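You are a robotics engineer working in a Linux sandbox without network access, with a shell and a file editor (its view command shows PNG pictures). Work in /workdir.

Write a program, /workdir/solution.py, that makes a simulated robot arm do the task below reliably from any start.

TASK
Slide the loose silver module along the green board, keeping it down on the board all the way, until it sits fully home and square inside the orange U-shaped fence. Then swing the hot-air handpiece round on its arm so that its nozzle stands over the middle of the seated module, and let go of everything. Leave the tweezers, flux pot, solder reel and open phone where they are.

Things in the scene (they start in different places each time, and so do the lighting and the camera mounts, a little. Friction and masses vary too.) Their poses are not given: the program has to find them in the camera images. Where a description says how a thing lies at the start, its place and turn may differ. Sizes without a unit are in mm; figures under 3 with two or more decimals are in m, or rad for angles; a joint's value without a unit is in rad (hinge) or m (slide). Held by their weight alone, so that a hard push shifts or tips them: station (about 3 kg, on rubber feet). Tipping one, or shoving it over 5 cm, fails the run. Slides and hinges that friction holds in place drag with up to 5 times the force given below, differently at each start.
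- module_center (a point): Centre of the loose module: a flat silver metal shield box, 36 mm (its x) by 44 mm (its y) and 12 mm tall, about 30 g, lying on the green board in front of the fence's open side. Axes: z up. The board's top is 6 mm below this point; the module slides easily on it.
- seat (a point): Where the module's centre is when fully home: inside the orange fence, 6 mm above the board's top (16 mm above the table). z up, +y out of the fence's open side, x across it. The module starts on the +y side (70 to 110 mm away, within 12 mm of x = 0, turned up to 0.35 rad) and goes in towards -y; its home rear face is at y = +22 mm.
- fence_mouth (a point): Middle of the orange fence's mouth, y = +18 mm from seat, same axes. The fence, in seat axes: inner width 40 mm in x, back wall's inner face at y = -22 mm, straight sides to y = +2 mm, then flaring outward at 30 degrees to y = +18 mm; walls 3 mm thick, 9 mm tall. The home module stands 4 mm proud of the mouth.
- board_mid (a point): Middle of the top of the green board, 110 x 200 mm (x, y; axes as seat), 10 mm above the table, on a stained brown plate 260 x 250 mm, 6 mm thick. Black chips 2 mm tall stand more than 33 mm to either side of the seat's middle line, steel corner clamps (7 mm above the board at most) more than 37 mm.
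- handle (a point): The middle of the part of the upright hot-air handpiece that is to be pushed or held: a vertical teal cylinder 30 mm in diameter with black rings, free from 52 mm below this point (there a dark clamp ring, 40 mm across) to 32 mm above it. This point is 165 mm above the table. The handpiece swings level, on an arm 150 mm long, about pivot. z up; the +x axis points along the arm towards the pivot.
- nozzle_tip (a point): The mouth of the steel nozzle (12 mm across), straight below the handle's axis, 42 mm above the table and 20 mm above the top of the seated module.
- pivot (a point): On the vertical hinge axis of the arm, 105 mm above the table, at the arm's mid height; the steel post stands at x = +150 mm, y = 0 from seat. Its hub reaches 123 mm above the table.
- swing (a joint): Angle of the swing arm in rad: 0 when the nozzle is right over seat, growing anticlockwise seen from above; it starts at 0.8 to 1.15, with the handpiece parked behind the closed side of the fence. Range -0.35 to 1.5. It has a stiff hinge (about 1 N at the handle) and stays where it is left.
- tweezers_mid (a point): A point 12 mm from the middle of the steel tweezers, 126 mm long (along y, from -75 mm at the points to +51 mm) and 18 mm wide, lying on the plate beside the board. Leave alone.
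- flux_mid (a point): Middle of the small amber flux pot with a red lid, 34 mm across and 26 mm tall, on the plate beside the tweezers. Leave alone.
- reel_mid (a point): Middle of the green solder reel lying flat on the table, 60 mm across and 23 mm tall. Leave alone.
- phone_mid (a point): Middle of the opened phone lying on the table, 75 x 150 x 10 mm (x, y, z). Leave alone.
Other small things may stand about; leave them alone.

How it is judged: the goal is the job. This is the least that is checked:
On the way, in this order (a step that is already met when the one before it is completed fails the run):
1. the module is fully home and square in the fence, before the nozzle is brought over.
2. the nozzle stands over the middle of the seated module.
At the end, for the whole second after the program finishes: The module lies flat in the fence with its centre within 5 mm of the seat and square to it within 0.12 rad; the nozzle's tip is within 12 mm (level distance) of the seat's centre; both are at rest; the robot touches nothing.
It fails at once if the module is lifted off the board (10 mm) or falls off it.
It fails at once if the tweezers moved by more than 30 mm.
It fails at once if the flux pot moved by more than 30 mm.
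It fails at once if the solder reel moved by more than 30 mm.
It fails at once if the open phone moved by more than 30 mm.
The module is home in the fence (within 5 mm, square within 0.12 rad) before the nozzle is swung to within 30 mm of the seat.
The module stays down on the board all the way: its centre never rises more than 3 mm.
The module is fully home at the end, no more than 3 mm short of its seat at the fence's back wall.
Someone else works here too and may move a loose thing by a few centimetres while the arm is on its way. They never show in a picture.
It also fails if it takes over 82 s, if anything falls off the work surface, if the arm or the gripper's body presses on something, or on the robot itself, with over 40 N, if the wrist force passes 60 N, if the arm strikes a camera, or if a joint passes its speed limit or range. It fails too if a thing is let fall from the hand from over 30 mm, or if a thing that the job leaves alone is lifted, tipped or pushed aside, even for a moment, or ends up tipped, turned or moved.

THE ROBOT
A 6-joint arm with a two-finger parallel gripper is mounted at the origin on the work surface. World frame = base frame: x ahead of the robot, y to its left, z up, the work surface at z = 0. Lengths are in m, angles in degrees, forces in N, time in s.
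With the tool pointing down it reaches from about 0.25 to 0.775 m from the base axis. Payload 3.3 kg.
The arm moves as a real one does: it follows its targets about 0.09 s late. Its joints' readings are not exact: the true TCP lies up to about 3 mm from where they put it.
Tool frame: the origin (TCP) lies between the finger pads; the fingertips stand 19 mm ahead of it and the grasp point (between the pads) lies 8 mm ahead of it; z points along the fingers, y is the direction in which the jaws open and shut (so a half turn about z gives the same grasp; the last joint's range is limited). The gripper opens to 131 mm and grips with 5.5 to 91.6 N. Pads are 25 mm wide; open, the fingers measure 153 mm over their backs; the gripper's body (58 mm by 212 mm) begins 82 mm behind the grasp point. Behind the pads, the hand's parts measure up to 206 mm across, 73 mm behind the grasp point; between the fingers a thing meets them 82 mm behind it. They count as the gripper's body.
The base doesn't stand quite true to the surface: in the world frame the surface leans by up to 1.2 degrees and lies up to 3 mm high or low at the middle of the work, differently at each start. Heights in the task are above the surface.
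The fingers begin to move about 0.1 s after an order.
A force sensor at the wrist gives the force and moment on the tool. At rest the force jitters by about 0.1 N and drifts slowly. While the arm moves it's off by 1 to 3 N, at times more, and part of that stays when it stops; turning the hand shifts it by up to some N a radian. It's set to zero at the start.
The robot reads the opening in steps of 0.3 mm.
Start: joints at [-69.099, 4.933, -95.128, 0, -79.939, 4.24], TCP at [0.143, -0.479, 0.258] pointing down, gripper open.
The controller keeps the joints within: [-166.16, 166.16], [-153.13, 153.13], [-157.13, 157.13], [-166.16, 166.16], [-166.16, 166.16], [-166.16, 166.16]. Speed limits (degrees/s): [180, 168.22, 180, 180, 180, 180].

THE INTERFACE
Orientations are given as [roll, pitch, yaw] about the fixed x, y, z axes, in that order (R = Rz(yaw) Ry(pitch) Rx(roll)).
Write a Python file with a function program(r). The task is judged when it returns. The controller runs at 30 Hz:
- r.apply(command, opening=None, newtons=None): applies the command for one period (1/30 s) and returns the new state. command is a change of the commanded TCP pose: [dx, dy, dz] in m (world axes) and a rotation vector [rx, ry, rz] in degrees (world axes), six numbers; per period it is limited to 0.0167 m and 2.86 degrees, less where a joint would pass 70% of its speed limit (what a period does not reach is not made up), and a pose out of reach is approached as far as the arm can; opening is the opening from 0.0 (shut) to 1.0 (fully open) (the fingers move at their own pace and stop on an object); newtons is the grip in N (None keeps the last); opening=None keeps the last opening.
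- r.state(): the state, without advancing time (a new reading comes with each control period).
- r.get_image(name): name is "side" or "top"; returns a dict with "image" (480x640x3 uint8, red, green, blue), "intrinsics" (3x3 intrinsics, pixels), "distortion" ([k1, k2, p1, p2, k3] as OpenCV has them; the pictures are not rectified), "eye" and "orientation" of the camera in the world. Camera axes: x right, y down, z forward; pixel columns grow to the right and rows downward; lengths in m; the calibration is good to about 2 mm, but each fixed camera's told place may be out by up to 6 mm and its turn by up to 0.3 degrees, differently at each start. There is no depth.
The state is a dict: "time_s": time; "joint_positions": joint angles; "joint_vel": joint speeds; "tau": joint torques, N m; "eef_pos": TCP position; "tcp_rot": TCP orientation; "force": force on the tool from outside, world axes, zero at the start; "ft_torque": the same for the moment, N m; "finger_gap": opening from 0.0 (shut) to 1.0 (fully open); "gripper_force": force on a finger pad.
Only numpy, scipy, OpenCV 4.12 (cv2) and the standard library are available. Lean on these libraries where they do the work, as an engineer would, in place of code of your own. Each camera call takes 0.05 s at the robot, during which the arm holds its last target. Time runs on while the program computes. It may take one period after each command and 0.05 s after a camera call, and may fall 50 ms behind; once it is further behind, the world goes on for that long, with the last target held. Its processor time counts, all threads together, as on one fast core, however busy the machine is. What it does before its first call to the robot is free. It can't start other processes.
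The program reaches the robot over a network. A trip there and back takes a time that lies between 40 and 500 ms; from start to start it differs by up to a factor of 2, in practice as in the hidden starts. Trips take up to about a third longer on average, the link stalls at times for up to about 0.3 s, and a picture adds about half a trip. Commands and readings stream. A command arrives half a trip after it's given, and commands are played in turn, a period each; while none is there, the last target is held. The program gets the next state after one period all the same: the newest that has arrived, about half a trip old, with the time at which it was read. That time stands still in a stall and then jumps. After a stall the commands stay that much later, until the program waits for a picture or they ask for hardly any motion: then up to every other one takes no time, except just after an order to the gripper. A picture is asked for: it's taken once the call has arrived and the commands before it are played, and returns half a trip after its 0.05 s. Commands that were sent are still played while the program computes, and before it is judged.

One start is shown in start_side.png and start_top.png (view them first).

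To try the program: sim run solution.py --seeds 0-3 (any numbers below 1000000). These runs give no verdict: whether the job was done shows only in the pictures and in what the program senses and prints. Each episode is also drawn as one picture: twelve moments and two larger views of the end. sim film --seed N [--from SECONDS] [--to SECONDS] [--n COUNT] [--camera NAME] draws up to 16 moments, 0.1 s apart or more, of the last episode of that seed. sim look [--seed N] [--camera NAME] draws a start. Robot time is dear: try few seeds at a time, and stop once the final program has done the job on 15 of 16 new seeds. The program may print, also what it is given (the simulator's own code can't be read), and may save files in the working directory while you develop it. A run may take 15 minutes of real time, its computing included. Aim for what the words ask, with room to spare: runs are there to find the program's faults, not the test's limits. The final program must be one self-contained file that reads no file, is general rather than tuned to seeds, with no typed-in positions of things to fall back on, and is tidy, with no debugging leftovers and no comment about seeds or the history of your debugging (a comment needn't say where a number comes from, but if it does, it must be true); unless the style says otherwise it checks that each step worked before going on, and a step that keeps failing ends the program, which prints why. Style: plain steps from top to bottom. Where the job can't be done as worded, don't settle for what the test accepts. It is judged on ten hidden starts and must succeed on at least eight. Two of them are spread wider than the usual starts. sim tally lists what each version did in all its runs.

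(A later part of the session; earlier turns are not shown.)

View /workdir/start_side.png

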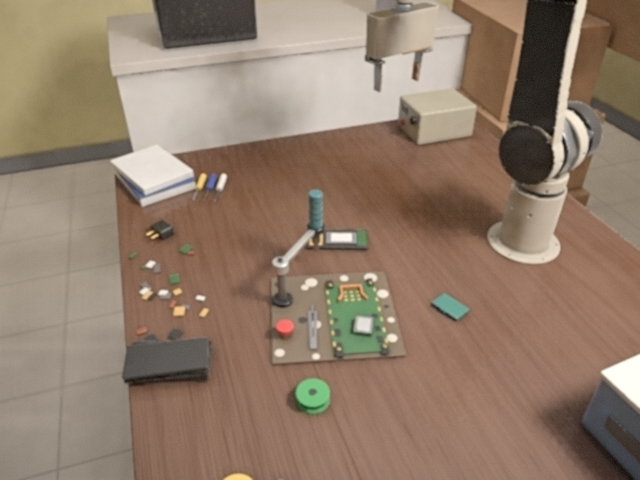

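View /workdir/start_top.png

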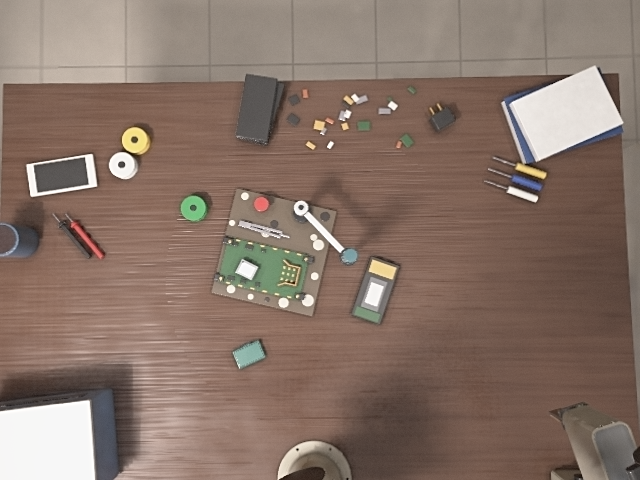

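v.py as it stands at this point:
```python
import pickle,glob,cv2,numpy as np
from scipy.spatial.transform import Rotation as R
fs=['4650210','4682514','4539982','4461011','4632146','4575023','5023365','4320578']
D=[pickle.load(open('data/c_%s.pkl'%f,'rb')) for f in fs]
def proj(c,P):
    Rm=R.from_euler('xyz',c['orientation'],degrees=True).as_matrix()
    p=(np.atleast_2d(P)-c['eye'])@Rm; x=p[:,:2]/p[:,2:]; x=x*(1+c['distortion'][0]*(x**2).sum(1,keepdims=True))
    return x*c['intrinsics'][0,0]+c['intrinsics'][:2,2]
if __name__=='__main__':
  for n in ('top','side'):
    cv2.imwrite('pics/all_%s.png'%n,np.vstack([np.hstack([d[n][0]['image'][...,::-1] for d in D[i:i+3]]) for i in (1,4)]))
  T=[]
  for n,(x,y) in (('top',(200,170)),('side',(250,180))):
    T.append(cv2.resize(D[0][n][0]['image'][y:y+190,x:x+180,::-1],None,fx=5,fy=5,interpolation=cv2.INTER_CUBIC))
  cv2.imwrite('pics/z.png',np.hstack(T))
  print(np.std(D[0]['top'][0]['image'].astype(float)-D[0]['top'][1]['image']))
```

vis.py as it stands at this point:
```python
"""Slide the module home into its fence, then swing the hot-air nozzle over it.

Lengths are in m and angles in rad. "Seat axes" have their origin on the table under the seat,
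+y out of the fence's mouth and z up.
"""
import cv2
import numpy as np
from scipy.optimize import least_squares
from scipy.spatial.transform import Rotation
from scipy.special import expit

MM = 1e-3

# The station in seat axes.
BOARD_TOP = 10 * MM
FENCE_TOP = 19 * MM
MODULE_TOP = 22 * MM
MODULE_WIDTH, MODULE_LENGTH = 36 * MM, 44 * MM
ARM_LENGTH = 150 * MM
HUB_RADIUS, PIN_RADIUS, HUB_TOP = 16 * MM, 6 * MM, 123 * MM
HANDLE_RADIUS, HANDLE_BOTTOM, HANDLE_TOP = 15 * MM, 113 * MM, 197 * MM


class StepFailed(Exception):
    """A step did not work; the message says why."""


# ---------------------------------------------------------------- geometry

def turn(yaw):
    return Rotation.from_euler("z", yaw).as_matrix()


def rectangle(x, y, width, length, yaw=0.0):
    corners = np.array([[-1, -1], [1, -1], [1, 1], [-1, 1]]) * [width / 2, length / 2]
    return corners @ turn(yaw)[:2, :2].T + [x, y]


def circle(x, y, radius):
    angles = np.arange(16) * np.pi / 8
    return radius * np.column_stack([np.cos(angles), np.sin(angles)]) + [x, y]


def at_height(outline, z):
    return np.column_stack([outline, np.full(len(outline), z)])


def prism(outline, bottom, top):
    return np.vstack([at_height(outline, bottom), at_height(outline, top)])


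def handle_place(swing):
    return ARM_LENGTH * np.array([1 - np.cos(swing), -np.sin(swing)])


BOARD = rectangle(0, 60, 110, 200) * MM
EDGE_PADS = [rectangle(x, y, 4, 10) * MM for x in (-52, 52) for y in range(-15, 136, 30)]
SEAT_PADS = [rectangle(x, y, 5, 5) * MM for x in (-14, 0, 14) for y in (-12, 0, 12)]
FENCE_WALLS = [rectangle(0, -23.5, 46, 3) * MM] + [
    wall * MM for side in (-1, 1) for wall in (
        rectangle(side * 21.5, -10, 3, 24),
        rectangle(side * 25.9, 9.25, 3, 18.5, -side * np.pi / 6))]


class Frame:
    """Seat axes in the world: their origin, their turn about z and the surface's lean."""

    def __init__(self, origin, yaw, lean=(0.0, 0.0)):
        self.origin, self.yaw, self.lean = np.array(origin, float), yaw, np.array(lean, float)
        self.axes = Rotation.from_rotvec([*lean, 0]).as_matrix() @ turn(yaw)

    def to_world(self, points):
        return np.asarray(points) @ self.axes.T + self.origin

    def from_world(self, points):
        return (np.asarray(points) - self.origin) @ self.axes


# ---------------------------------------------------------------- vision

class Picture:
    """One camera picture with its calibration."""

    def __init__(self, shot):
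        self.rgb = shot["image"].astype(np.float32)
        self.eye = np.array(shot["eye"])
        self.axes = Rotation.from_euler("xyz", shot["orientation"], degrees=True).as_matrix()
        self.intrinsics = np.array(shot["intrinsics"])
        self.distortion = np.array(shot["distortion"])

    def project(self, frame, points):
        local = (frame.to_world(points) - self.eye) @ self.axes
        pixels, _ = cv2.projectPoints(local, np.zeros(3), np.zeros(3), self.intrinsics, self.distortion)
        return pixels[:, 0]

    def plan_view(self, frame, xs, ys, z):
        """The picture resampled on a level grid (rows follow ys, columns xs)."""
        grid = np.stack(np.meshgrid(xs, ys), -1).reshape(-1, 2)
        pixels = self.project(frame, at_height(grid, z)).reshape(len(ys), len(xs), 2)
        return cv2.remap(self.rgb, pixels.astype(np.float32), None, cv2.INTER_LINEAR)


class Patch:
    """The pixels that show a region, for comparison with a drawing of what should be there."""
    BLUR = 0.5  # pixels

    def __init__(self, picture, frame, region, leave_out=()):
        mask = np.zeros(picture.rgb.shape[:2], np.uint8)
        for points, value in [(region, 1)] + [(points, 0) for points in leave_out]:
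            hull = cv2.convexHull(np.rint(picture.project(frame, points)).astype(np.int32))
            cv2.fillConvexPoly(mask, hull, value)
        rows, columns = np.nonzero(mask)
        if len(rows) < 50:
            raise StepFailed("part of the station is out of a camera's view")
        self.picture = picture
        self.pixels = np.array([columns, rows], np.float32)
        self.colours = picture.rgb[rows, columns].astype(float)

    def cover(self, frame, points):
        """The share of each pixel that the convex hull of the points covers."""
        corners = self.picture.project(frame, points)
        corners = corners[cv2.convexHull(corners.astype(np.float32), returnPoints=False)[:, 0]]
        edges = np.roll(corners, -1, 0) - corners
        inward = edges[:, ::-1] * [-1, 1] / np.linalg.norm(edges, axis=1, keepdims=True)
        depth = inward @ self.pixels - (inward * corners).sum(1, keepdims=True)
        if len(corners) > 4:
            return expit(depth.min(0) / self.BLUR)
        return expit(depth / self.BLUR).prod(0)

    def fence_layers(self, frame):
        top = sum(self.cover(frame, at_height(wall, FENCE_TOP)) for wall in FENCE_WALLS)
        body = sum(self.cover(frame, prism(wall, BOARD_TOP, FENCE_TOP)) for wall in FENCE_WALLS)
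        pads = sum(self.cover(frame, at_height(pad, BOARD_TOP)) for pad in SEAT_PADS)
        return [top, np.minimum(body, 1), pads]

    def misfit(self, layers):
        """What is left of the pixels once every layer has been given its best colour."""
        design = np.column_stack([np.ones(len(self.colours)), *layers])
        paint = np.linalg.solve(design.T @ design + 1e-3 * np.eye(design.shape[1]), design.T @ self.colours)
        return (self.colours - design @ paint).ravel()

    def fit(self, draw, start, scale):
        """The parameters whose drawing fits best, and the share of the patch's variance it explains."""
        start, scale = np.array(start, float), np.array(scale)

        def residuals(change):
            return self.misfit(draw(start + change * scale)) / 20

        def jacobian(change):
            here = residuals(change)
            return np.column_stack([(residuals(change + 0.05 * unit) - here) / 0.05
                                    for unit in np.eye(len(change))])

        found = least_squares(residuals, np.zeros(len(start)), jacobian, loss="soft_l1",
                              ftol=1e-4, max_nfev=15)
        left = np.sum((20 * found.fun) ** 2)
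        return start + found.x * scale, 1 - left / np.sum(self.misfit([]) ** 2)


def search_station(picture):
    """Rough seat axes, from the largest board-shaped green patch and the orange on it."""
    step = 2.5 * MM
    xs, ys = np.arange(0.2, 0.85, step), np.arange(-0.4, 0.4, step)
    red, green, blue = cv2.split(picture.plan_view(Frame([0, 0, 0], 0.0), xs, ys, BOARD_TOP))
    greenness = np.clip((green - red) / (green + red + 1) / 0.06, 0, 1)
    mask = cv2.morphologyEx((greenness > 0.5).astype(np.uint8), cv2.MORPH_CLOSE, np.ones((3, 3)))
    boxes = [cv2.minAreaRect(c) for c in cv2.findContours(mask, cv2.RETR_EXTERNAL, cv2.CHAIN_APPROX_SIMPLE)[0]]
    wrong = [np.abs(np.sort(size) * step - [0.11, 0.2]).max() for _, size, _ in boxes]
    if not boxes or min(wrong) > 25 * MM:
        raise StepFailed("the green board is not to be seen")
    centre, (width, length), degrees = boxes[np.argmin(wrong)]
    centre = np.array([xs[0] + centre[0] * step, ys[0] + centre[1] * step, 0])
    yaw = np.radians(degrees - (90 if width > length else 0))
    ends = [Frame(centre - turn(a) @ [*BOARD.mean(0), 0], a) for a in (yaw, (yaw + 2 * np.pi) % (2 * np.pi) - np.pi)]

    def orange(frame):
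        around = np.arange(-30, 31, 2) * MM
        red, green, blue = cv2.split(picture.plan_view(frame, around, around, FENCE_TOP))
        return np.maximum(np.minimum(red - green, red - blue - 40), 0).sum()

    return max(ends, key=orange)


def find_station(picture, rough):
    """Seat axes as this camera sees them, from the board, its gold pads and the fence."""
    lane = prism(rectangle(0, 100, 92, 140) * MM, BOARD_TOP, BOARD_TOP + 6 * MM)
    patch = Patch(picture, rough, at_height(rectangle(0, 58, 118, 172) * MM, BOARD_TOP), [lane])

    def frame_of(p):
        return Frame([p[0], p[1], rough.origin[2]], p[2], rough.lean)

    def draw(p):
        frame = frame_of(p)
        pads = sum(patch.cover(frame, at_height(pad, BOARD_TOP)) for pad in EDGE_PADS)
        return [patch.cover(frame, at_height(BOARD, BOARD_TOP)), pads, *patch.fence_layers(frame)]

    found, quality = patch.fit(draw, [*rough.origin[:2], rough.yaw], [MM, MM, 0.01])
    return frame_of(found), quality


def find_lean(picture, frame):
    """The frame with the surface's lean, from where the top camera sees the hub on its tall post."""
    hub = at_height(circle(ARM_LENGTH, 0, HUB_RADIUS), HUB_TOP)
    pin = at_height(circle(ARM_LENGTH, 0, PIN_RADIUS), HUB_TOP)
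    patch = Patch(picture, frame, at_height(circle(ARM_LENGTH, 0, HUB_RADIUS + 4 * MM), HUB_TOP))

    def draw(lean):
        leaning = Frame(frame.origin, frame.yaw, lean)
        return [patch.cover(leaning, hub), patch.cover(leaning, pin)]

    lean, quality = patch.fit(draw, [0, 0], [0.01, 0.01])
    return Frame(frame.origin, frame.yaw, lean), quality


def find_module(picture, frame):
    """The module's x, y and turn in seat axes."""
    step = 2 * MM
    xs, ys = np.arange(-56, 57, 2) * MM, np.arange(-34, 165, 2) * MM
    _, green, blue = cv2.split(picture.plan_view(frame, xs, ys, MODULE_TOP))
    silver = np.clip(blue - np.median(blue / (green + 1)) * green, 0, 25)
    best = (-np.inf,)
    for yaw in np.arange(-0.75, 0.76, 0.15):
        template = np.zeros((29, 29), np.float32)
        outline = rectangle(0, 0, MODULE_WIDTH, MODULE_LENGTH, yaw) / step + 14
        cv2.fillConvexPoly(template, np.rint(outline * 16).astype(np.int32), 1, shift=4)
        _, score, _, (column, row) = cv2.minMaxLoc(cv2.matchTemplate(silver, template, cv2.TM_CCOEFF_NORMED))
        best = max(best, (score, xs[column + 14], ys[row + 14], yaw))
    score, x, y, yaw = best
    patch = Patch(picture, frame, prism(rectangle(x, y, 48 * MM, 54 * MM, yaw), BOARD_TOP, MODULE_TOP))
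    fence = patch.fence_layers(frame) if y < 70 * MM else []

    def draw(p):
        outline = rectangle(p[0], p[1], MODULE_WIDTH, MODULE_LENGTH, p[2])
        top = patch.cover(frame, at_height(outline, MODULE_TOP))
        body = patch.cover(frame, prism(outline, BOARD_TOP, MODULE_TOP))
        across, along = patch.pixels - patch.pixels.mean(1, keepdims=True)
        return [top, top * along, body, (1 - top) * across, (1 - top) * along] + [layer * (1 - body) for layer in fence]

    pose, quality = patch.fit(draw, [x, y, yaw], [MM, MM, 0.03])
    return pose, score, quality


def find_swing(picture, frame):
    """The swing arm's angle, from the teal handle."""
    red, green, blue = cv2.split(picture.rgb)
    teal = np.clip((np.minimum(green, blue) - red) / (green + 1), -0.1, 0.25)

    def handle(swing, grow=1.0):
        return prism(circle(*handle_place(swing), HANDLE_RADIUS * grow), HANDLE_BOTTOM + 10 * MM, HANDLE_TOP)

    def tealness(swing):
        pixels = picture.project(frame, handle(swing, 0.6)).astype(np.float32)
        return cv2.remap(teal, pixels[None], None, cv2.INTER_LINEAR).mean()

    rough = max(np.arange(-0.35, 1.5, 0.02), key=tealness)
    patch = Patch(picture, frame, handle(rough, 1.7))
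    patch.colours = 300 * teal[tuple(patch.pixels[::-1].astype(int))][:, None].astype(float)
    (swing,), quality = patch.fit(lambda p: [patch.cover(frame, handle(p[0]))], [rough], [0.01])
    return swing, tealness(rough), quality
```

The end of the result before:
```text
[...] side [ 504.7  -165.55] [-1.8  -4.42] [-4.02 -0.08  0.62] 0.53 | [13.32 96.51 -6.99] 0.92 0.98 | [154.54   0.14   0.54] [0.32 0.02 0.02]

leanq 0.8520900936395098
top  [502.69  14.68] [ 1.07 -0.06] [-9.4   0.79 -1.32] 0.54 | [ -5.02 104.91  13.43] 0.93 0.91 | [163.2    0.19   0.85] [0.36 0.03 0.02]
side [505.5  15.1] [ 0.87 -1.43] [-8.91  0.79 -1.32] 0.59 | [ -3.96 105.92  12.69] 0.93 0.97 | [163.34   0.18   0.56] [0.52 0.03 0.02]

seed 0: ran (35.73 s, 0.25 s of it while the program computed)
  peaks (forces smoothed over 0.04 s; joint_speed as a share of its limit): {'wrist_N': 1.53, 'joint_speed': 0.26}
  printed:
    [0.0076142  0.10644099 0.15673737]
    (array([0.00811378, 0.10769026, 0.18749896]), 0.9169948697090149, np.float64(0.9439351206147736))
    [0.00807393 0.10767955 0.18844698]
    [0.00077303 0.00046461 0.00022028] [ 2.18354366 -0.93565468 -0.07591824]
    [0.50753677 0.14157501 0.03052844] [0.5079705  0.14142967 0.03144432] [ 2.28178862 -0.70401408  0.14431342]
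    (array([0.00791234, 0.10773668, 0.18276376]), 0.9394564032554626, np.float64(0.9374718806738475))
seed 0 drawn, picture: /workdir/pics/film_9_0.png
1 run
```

```bash
cd /workdir; cat > p.py <<'E'
import pickle,numpy as np,cv2
np.set_printoptions(precision=2,suppress=True,linewidth=200,threshold=100000)
L,ims=pickle.load(open('data/e1.pkl','rb'))
X=np.column_stack([L[:,0],L[:,1:4]*1e3,(L[:,4:7]-L[:,1:4])*1e3,L[:,7:]])
print(X[:420:5]);print(X[420::40])
cv2.imwrite('pics/z.png',np.vstack([np.hstack([cv2.resize(ims[i]['image'][130:380,200:480,::-1],None,fx=2.2,fy=2.2,interpolation=cv2.INTER_CUBIC) for i in r]) for r in ((2,3,4),(5,6,7))]))
E
python3 p.py
```

View /workdir/pics/z.png

```text
[[   0.53  143.37 -478.71  238.08   -0.05   -0.08   -0.     -0.09    0.18    0.1   130.92    0.    -73.34  -73.34    0.09]
 [   0.7   145.06 -475.82  238.14   -1.74   -2.96   -0.02   -0.28   -0.03   -0.23  130.92    0.    -73.36  -73.46    1.64]
 [   0.87  149.15 -468.85  238.27   -3.9    -8.38    2.01   -0.25   -0.8    -0.09  130.92    0.    -73.63  -73.73    5.06]
 [   1.03  155.59 -457.88  238.48   -5.77  -10.18    1.03    0.33    0.58    0.45  130.92    0.    -73.87  -74.17    7.57]
 [   1.2   164.28 -443.06  238.77   -7.87  -13.22    0.44    0.56    0.43   -0.33  130.92    0.    -74.27  -74.75   12.13]
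 [   1.37  175.12 -424.6   239.12   -9.66  -16.1     0.23   -0.23    1.22   -0.5   130.92    0.    -74.86  -75.48   16.08]
 [   1.53  187.95 -402.73  239.54  -11.21  -19.39    0.16   -0.5     0.37   -0.33  130.92    0.    -75.6   -76.35   20.14]
 [   1.69  202.61 -377.75  240.02  -13.22  -23.94    0.1     0.2    -0.59   -0.55  130.92    0.    -76.44  -77.34   24.15]
 [   1.86  218.9  -349.99  240.56  -14.09  -27.56    0.08    1.07   -1.27   -0.33  130.92    0.    -77.44  -78.43   28.55]
 [   2.03  236.61 -319.81  241.14  -14.47  -28.35    0.1     1.48    0.2     0.21  130.92    0.    -78.61  -79.63   33.41]
 [   2.19  255.49 -287.63  241.76  -16.38  -31.59    0.07   -0.26   -0.14   -0.34  130.92    0.    -79.76  -80.9    37.59]
 [   2.37  275.3  -253.87  242.41  -16.21  -31.28    0.12   -0.03   -0.08   -0.41  130.92    0.    -81.1   -82.23   41.81]
 [   2.53  295.77 -218.99  243.08  -16.72  -32.13    0.15   -1.54   -0.61    0.33  130.92    0.    -82.44  -83.61   44.92]
 [   2.7   316.64 -183.43  243.76  -16.99  -32.52    0.19    0.85    0.63   -0.91  130.92    0.    -83.82  -85.02   46.88]
 [   2.87  337.61 -147.69  244.45  -17.15  -32.42    0.09    1.43   -1.21    0.1   130.92    0.    -85.21  -86.43   47.22]
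 [   3.03  358.42 -112.23  245.14  -19.2   -31.24   -0.59    1.5    -1.24    1.59  130.92    0.    -86.61  -87.84   46.06]
 [   3.2   378.78  -77.54  245.8   -19.82  -30.39   -0.29    0.98   -1.12   -0.03  130.92    0.    -87.99  -89.21   43.5 ]
 [   3.36  398.43  -44.06  246.45  -21.46  -30.98   -0.27    1.35   -1.55   -0.51  130.92    0.    -89.27  -90.53   40.04]
 [   3.53  417.09  -12.25  247.06  -19.6   -28.     -0.11    2.6    -0.44   -1.41  130.92    0.    -90.64  -91.79   35.76]
 [   3.7   434.53   17.48  247.63  -18.54  -26.3     0.02    1.68   -1.14    0.53  130.92    0.    -91.88  -92.96   31.42]
 [   3.87  450.51   44.71  248.16  -17.26  -24.21    0.16    2.65   -0.32   -0.37  130.92    0.    -93.04  -94.04   27.13]
 [   4.03  464.82   69.1   248.63  -15.76  -21.78    0.31    1.23   -0.32    0.74  130.92    0.    -94.1   -95.01   23.01]
 [   4.19  477.27   90.31  249.03  -14.59  -20.12    0.42    2.71   -1.73    0.28  130.92    0.    -95.    -95.84   19.3 ]
 [   4.37  487.69  108.06  249.38  -11.23  -15.76    0.65    1.24   -0.37   -0.46  130.92    0.    -95.87  -96.55   15.55]
 [   4.53  495.94  122.12  249.65   -6.85  -12.01    0.59    2.99    0.27   -0.53  130.92    0.    -96.59  -97.1    12.81]
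 [   4.7   501.91  132.3   249.84   -4.9    -8.76    0.15    1.99   -1.35    0.26  130.92    0.    -97.14  -97.51    9.53]
 [   4.87  505.53  138.46  249.96   -2.89   -5.32    0.21    2.49   -1.06    0.22  130.92    0.    -97.53  -97.75    6.32]
 [   5.03  506.74  140.52  250.     -0.94   -1.95    0.31    2.41   -0.75   -0.2   130.92    0.    -97.75  -97.83    3.25]
 [   5.2   506.74  140.52  250.      0.05   -0.18    0.37    2.03   -0.99   -0.18  130.92    0.    -97.83  -97.83    0.2 ]
 [   5.37  506.74  140.52  250.      0.01   -0.2     0.37    2.37   -1.02    0.12  130.92    0.    -97.84  -97.83    0.07]
 [   5.53  506.74  140.52  250.      0.     -0.2     0.37    2.13   -1.08   -0.16  130.92    0.    -97.84  -97.83    0.07]
 [   5.69  506.74  140.52  250.     -0.     -0.2     0.37    2.06   -1.06    0.03  130.92    0.    -97.84  -97.83    0.05]
 [   5.87  506.74  140.52  250.     -0.01   -0.2     0.37    2.11   -0.98    0.18  130.92    0.    -97.84  -97.83    0.1 ]
 [   6.03  506.74  140.52  250.     -0.01   -0.2     0.37    2.19   -1.01    0.05  130.92    0.    -97.84  -97.83    0.08]
 [   6.49  506.74  140.52  241.1    -0.     -0.2     9.27    2.22   -1.     -0.06  130.92    0.    -97.84  -97.83    0.03]
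 [   6.66  506.74  140.52  216.06    1.45    0.31   25.71    3.77   -0.77    1.47  130.92    0.    -97.84  -97.83   16.11]
 [   6.83  506.74  140.52  179.59    0.21   -0.13   32.63    3.11   -1.4     0.74  130.92    0.    -97.84  -97.83   23.9 ]
 [   6.99  506.74  140.52  138.5    -0.14   -0.25   36.47    2.58   -1.23    0.75  130.92    0.    -97.84  -97.83   25.97]
 [   7.16  506.74  140.52  100.51   -0.03   -0.21   34.8     2.86    0.8     1.93  130.92    0.    -97.84  -97.83   28.84]
 [   7.33  506.74  140.52   72.73   -0.65   -0.43   24.63    3.17   -0.39   -0.41  130.92    0.    -97.84  -97.83   23.42]
 [   7.49  506.74  140.52   60.36   -0.95   -0.54   10.12    2.03   -0.51   -0.01  130.92    0.    -97.84  -97.83   13.93]
 [   7.66  506.74  140.52   60.     -0.64   -0.44    0.      2.06   -0.85   -0.79  130.92    0.    -97.84  -97.83    1.84]
 [   7.82  506.74  140.52   60.     -0.25   -0.3    -0.07    2.29   -0.61   -0.03  130.92    0.    -97.84  -97.83    0.14]
 [   7.99  506.74  140.52   60.     -0.15   -0.26   -0.07    2.24   -0.96    0.04  130.92    0.    -97.84  -97.83    0.08]
 [   8.16  506.74  140.52   60.     -0.1    -0.25   -0.07    2.3    -0.87    0.09  130.92    0.    -97.84  -97.83    0.12]
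 [   8.32  506.74  140.52   60.     -0.08   -0.24   -0.07    2.36   -0.67    0.14  130.92    0.    -97.84  -97.83    0.07]
 [   8.49  506.74  140.52   60.     -0.07   -0.24   -0.07    2.43   -0.86   -0.02  130.92    0.    -97.84  -97.83    0.08]
 [   8.94  506.74  140.52   60.      0.11   -0.17    0.43    2.31   -0.96    0.04  130.92    0.    -97.84  -97.83    0.13]
 [   9.1   506.74  140.52   60.      0.14   -0.16    0.5     2.18   -0.7     0.12  109.35    0.    -97.84  -97.83    0.06]
 [   9.28  506.74  140.52   60.      0.14   -0.16    0.49    2.22   -0.74    0.24   69.2     0.    -97.84  -97.83    0.08]
 [   9.44  506.74  140.52   60.     -0.04   -0.22    0.36    1.98   -0.85    0.43   30.26    0.    -97.84  -97.83    0.23]
 [   9.61  506.74  140.52   60.     -0.13   -0.25    0.3     2.29   -0.99    0.03    8.99    0.    -97.84  -97.83    0.06]
 [   9.77  506.74  140.52   60.     -0.13   -0.26    0.3     1.98   -0.91    0.16    8.09    0.    -97.84  -97.83    0.06]
 [   9.94  506.74  140.52   60.     -0.13   -0.25    0.3     2.3    -0.89   -0.09    8.09    0.    -97.84  -97.83    0.03]
 [  10.1   506.74  140.52   60.     -0.13   -0.26    0.3     2.13   -1.07    0.11    8.09    0.    -97.84  -97.83    0.05]
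 [  10.28  506.74  140.52   60.     -0.13   -0.26    0.3     2.23   -1.06    0.14    8.09    0.    -97.84  -97.83    0.04]
 [  10.43  506.94  140.79   52.75   -0.32   -0.51    7.54    1.97   -1.19    0.01    8.09    0.    -97.84  -97.83    0.56]
 [  10.61  507.42  141.42   35.25    1.67   -0.06   19.03    2.61   -1.64    1.24    8.09    0.    -97.81  -97.83   12.37]
 [  10.78  507.54  141.58   31.     -0.41   -0.41    3.13    1.47   -1.61   -0.73    8.09    0.    -97.8   -97.83    8.2 ]
 [  10.94  507.54  141.58   31.     -1.21   -0.63   -1.26    2.31   -0.97   -0.04    8.09    0.    -97.82  -97.83    0.09]
 [  11.1   507.54  141.58   31.     -1.2    -0.62   -1.25    2.29   -1.01    0.14    8.09    0.    -97.82  -97.83    0.04]
 [  11.28  507.54  141.58   31.     -1.2    -0.62   -1.26    2.03   -0.81   -0.01    8.09    0.    -97.83  -97.83    0.02]
 [  11.44  507.54  141.58   31.     -1.1    -0.58   -1.01    2.25   -1.05   -0.24    8.09    0.    -97.83  -97.83    0.47]
 [  11.61  507.54  141.58   31.     -0.83   -0.49   -0.37    2.07   -0.93    0.11    8.09    0.    -97.83  -97.83    0.23]
 [  11.93  507.54  141.58   30.6    -0.52   -0.37    0.41    2.27   -1.08    0.18    8.09    0.    -97.83  -97.83    0.36]
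 [  12.09  507.54  141.58   30.53    0.09   -0.25    0.71    2.64   -0.77    0.15    8.09    0.    -97.82  -97.83    0.38]
 [  12.25  507.54  141.58   30.53    0.14   -0.25    0.71    2.37   -0.79    0.06    8.09    0.    -97.82  -97.83    0.06]
 [  12.43  507.54  141.58   30.53    0.14   -0.25    0.71    2.4    -0.7    -0.2     8.09    0.    -97.82  -97.83    0.05]
 [  12.59  507.54  141.58   30.53    0.14   -0.25    0.71    2.11   -0.77   -0.03    8.09    0.    -97.82  -97.83    0.05]
 [  12.75  507.54  141.58   30.53    0.14   -0.25    0.71    2.15   -0.92    0.14    8.09    0.    -97.82  -97.83    0.04]
 [  12.92  507.54  141.58   30.53    0.14   -0.25    0.71    2.2    -0.89    0.02    8.09    0.    -97.82  -97.83    0.08]
 [  13.09  507.54  141.58   30.53    0.43   -0.15    0.91    2.26   -0.74    0.07    8.09    0.    -97.82  -97.83    0.09]
 [  13.25  507.54  141.58   30.53    0.43   -0.15    0.92    2.31   -0.88    0.19    8.09    0.    -97.82  -97.83    0.07]
 [  13.43  507.54  141.58   30.53    0.43   -0.15    0.91    2.33   -0.9     0.08    8.09    0.    -97.82  -97.83    0.03]
 [  13.59  507.54  141.58   30.53    0.43   -0.14    0.92    2.29   -0.83    0.05    8.09    0.    -97.82  -97.83    0.04]
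 [  13.76  507.54  141.58   30.53    0.43   -0.14    0.91    2.24   -0.84    0.08    8.09    0.    -97.82  -97.83    0.05]
 [  13.93  507.54  141.58   30.53    0.43   -0.15    0.92    2.41   -0.97    0.29    8.09    0.    -97.82  -97.83    0.07]
 [  14.09  507.54  141.58   30.53    0.43   -0.15    0.92    2.31   -0.94   -0.07    8.09    0.    -97.82  -97.83    0.06]
 [  14.26  507.54  141.58   30.53    0.43   -0.15    0.92    2.23   -0.93    0.04    8.09    0.    -97.82  -97.83    0.05]
 [  14.42  507.54  141.58   30.53    0.43   -0.15    0.91    2.32   -0.6     0.25    8.09    0.    -97.82  -97.83    0.05]
 [  14.59  507.54  141.58   30.53    0.43   -0.14    0.92    2.3    -0.7    -0.07    8.09    0.    -97.82  -97.83    0.05]
 [  14.75  507.54  141.58   30.53    0.43   -0.15    0.92    2.17   -0.98    0.13    8.09    0.    -97.82  -97.83    0.06]
 [  14.93  507.54  141.58   30.53    0.43   -0.15    0.91    2.41   -0.9    -0.      8.09    0.    -97.82  -97.83    0.06]
 [  15.09  507.54  141.58   30.53    0.43   -0.14    0.92    2.22   -0.84    0.17    8.09    0.    -97.82  -97.83    0.07]]
[[ 15.26 507.54 141.58  30.53   0.43  -0.14   0.91   2.18  -0.89   0.1    8.09   0.   -97.82 -97.83   0.04]
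 [ 16.59 507.54 141.58  30.53   0.43  -0.14   0.92   2.24  -1.02   0.01   8.09   0.   -97.82 -97.83   0.04]
 [ 17.93 507.54 141.58  30.53   0.44  -0.14   0.92   2.23  -0.8    0.06   8.09   0.   -97.82 -97.83   0.05]
 [ 19.26 507.54 141.58  30.53   0.43  -0.15   0.91   2.21  -0.82   0.03   8.09   0.   -97.82 -97.83   0.03]
 [ 20.58 507.54 141.58  30.53   0.43  -0.15   0.91   2.27  -0.74   0.1    8.09   0.   -97.82 -97.83   0.08]
 [ 21.93 507.54 141.58  30.53   0.43  -0.15   0.92   2.25  -0.79   0.05   8.09   0.   -97.82 -97.83   0.06]
 [ 23.26 507.54 141.58  30.53   0.44  -0.14   0.92   2.38  -0.86   0.06   8.09   0.   -97.82 -97.83   0.07]
 [ 24.59 507.54 141.58  30.53   0.43  -0.15   0.91   2.41  -0.82   0.35   8.09   0.   -97.82 -97.83   0.08]
 [ 25.93 507.54 141.58  30.53   0.43  -0.15   0.92   2.35  -0.95   0.28   8.09   0.   -97.82 -97.83   0.06]
 [ 27.26 507.54 141.58  30.53   0.43  -0.15   0.92   2.34  -0.77   0.     8.09   0.   -97.82 -97.83   0.06]
 [ 28.42 507.54 141.58  30.53   0.43  -0.15   0.92   2.08  -0.68   0.3    8.09   0.   -97.82 -97.83   0.05]
 [ 29.93 507.54 141.58  30.53   0.43  -0.14   0.92   2.37  -0.86   0.01   8.09   0.   -97.82 -97.83   0.05]
 [ 31.26 507.54 141.58  30.53   0.43  -0.15   0.92   2.21  -0.85   0.17   8.09   0.   -97.82 -97.83   0.03]
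 [ 32.59 507.54 141.58  30.53   0.43  -0.15   0.91   2.23  -0.99   0.21   8.09   0.   -97.82 -97.83   0.09]
 [ 33.92 507.54 141.58  60.53   1.36   0.18   2.13   2.38  -0.75   0.39   8.09   0.   -97.82 -97.83   0.54]]
```

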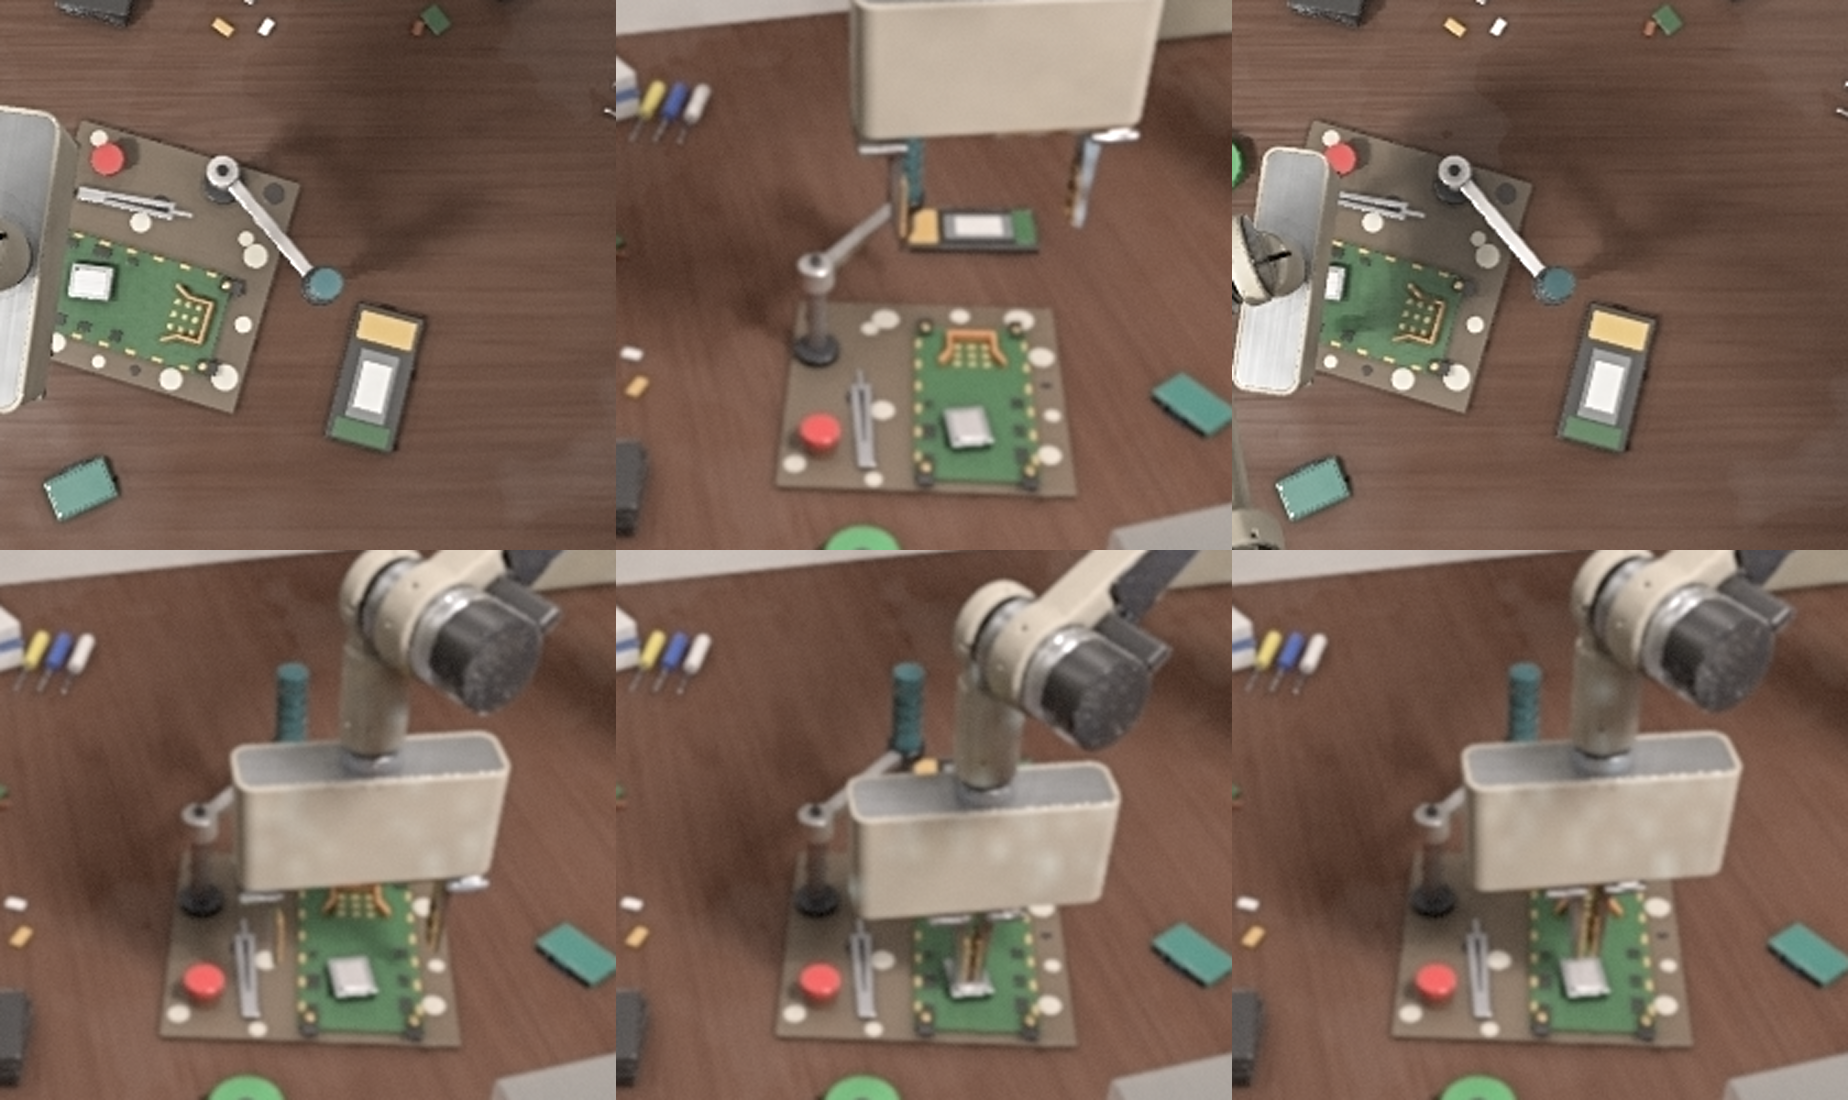

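```bash
cd /workdir; python3 - <<'E'
s=open('vis.py').read()
s=s.replace("HUB_RADIUS, PIN_RADIUS, HUB_TOP = 16 * MM, 6 * MM, 123 * MM","HUB_RADIUS, HUB_TOP = 16 * MM, 120 * MM\nPIN_RADIUS, PIN_TOP = 6 * MM, 123 * MM").replace("PIN_RADIUS), HUB_TOP)","PIN_RADIUS), PIN_TOP)")
s=s.replace('''        return [top, top * along, body, (1 - top) * across, (1 - top) * along] + [layer * (1 - body) for layer in fence]
''','''        sides = [patch.cover(frame, prism(edge, BOARD_TOP, MODULE_TOP)) * (1 - top)
                 for edge in zip(outline, np.roll(outline, 1, 0))]
        L = {0:[top, top * along, body, (1 - top) * across, (1 - top) * along],
             1:[top, *sides],2:[top,*sides,(1 - top) * across, (1 - top) * along],3:[top,body],
             4:[top,body,patch.cover(frame, at_height(rectangle(p[0], p[1], 26*MM, 34*MM, p[2]), MODULE_TOP))]}[MODE[0]]
        return L + [layer * (1 - body) for layer in fence]
''').replace("    fence = patch.fence_l","""    if MODE[1]:
        board=np.median(picture.plan_view(frame,xs,ys,BOARD_TOP).reshape(-1,3),0); board/=np.linalg.norm(board)
        patch.colours=(patch.colours-MODE[1]*np.outer(patch.colours@board,board))*(3 if MODE[1]>.7 else 1.5)
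    fence = patch.fence_l""")+"\nMODE=[0,0]\n"
open('vis_x.py','w').write(s)
s=open('vis.py').read()
s=s.replace("HUB_RADIUS, PIN_RADIUS, HUB_TOP = 16 * MM, 6 * MM, 123 * MM","HUB_RADIUS, HUB_TOP = 16 * MM, 120 * MM\nPIN_RADIUS, PIN_TOP = 6 * MM, 123 * MM").replace("PIN_RADIUS), HUB_TOP)","PIN_RADIUS), PIN_TOP)")
open('vis.py','w').write(s)
E
cat > t3.py <<'E'
from v import D
from vis_x import *
np.set_printoptions(precision=1,suppress=True,linewidth=200)
F=[]
for d in D:
    t=Picture(d['top'][0]);s=Picture(d['side'][0]); ft,_=find_station(t,search_station(t)); ft,_=find_lean(t,ft)
    r=search_station(s); fs,_=find_station(s,Frame(r.origin,r.yaw,ft.lean)); F.append((t,ft,s,fs)); print(np.degrees(ft.lean))
for a in range(5):
  for b in (0,.8,1):
    MODE[:]=a,b
    T=np.array([find_module(t,ft)[0] for t,ft,s,fs in F])*[1e3,1e3,57.3];S=np.array([find_module(s,fs)[0] for t,ft,s,fs in F])*[1e3,1e3,57.3]
    if a==b==0:T0=T
    print(a,b,'side-top',(S-T).mean(0),(S-T).std(0),'side-top0',(S-T0).mean(0),(S-T0).std(0),(S-T0)[:,0])
E
python3 t3.py
```

```text
[0.8 0.1]
[0.5 0.2]
[ 0.6 -0.8]
[ 0.1 -1.5]
[-0.2  0.4]
[ 0.9 -0.5]
[0.1 0.8]
[ 0.8 -1.1]
0 0 side-top [0.9 1.5 0.6] [0.7 0.8 1.2] side-top0 [0.9 1.5 0.6] [0.7 0.8 1.2] [ 0.5  2.1  0.4  1.7 -0.1  0.5  1.   1.1]
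0 0.8 side-top [0.8 1.7 0.3] [0.6 0.7 0.8] side-top0 [0.8 1.6 0.3] [0.6 0.7 0.8] [ 0.5  2.   0.5  1.1 -0.1  0.5  1.   0.9]
0 1 side-top [ 0.8  1.9 -0.1] [0.5 0.6 0.8] side-top0 [ 0.8  1.7 -0. ] [0.5 0.7 0.8] [ 0.5  1.9  0.5  1.  -0.   0.6  1.   0.8]
1 0 side-top [0.7 1.5 0.7] [0.9 1.2 1. ] side-top0 [0.9 1.4 0.8] [0.7 0.9 1.2] [0.8 2.4 0.5 1.3 0.1 0.5 0.8 0.8]
1 0.8 side-top [0.7 1.7 0.2] [0.7 1.1 0.6] side-top0 [0.8 1.6 0.3] [0.6 0.9 0.8] [0.6 2.3 0.6 0.8 0.1 0.5 0.9 0.6]
1 1 side-top [ 0.7  2.  -0.2] [0.5 0.9 0.8] side-top0 [ 0.8  2.  -0.1] [0.6 0.8 0.7] [0.3 2.1 0.7 0.7 0.2 0.6 1.  0.5]
2 0 side-top [0.4 1.2 0.5] [0.7 1.3 1. ] side-top0 [0.9 1.4 0.7] [0.7 0.9 1.1] [0.8 2.4 0.5 1.6 0.  0.6 0.8 0.9]
2 0.8 side-top [0.7 1.6 0.2] [0.6 1.1 0.7] side-top0 [0.8 1.6 0.3] [0.6 0.9 0.7] [0.5 2.3 0.6 1.  0.1 0.6 0.9 0.7]
2 1 side-top [ 0.7  2.  -0.1] [0.5 0.9 0.7] side-top0 [ 0.8  2.  -0.1] [0.6 0.9 0.7] [0.3 2.2 0.7 0.8 0.1 0.7 1.  0.6]
3 0 side-top [1.  1.7 0.5] [0.7 0.9 1.3] side-top0 [0.9 1.7 0.6] [0.8 0.9 1.3] [ 0.4  2.3  0.4  2.  -0.2  0.5  0.9  1.2]
3 0.8 side-top [0.9 1.8 0.2] [0.6 0.8 0.8] side-top0 [0.8 1.8 0.2] [0.6 0.9 0.8] [ 0.5  2.2  0.5  1.2 -0.1  0.5  1.   0.9]
3 1 side-top [ 0.9  2.  -0.1] [0.5 0.7 0.7] side-top0 [ 0.8  1.9 -0.1] [0.6 0.8 0.8] [0.6 2.1 0.6 1.  0.1 0.5 1.1 0.7]
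4 0 side-top [1.  1.8 0.5] [0.7 0.9 1.1] side-top0 [0.9 1.9 0.5] [0.8 0.9 1.1] [ 0.4  2.2  0.3  1.9 -0.3  0.5  0.9  1.2]
4 0.8 side-top [0.9 1.9 0.2] [0.6 0.8 0.8] side-top0 [0.8 1.9 0.2] [0.6 0.8 0.8] [ 0.5  2.2  0.4  1.2 -0.1  0.5  1.   1. ]
4 1 side-top [ 0.9  2.  -0.1] [0.5 0.8 0.7] side-top0 [ 0.8  1.9 -0.1] [0.6 0.8 0.7] [0.5 2.1 0.5 1.  0.  0.6 1.1 0.8]
```

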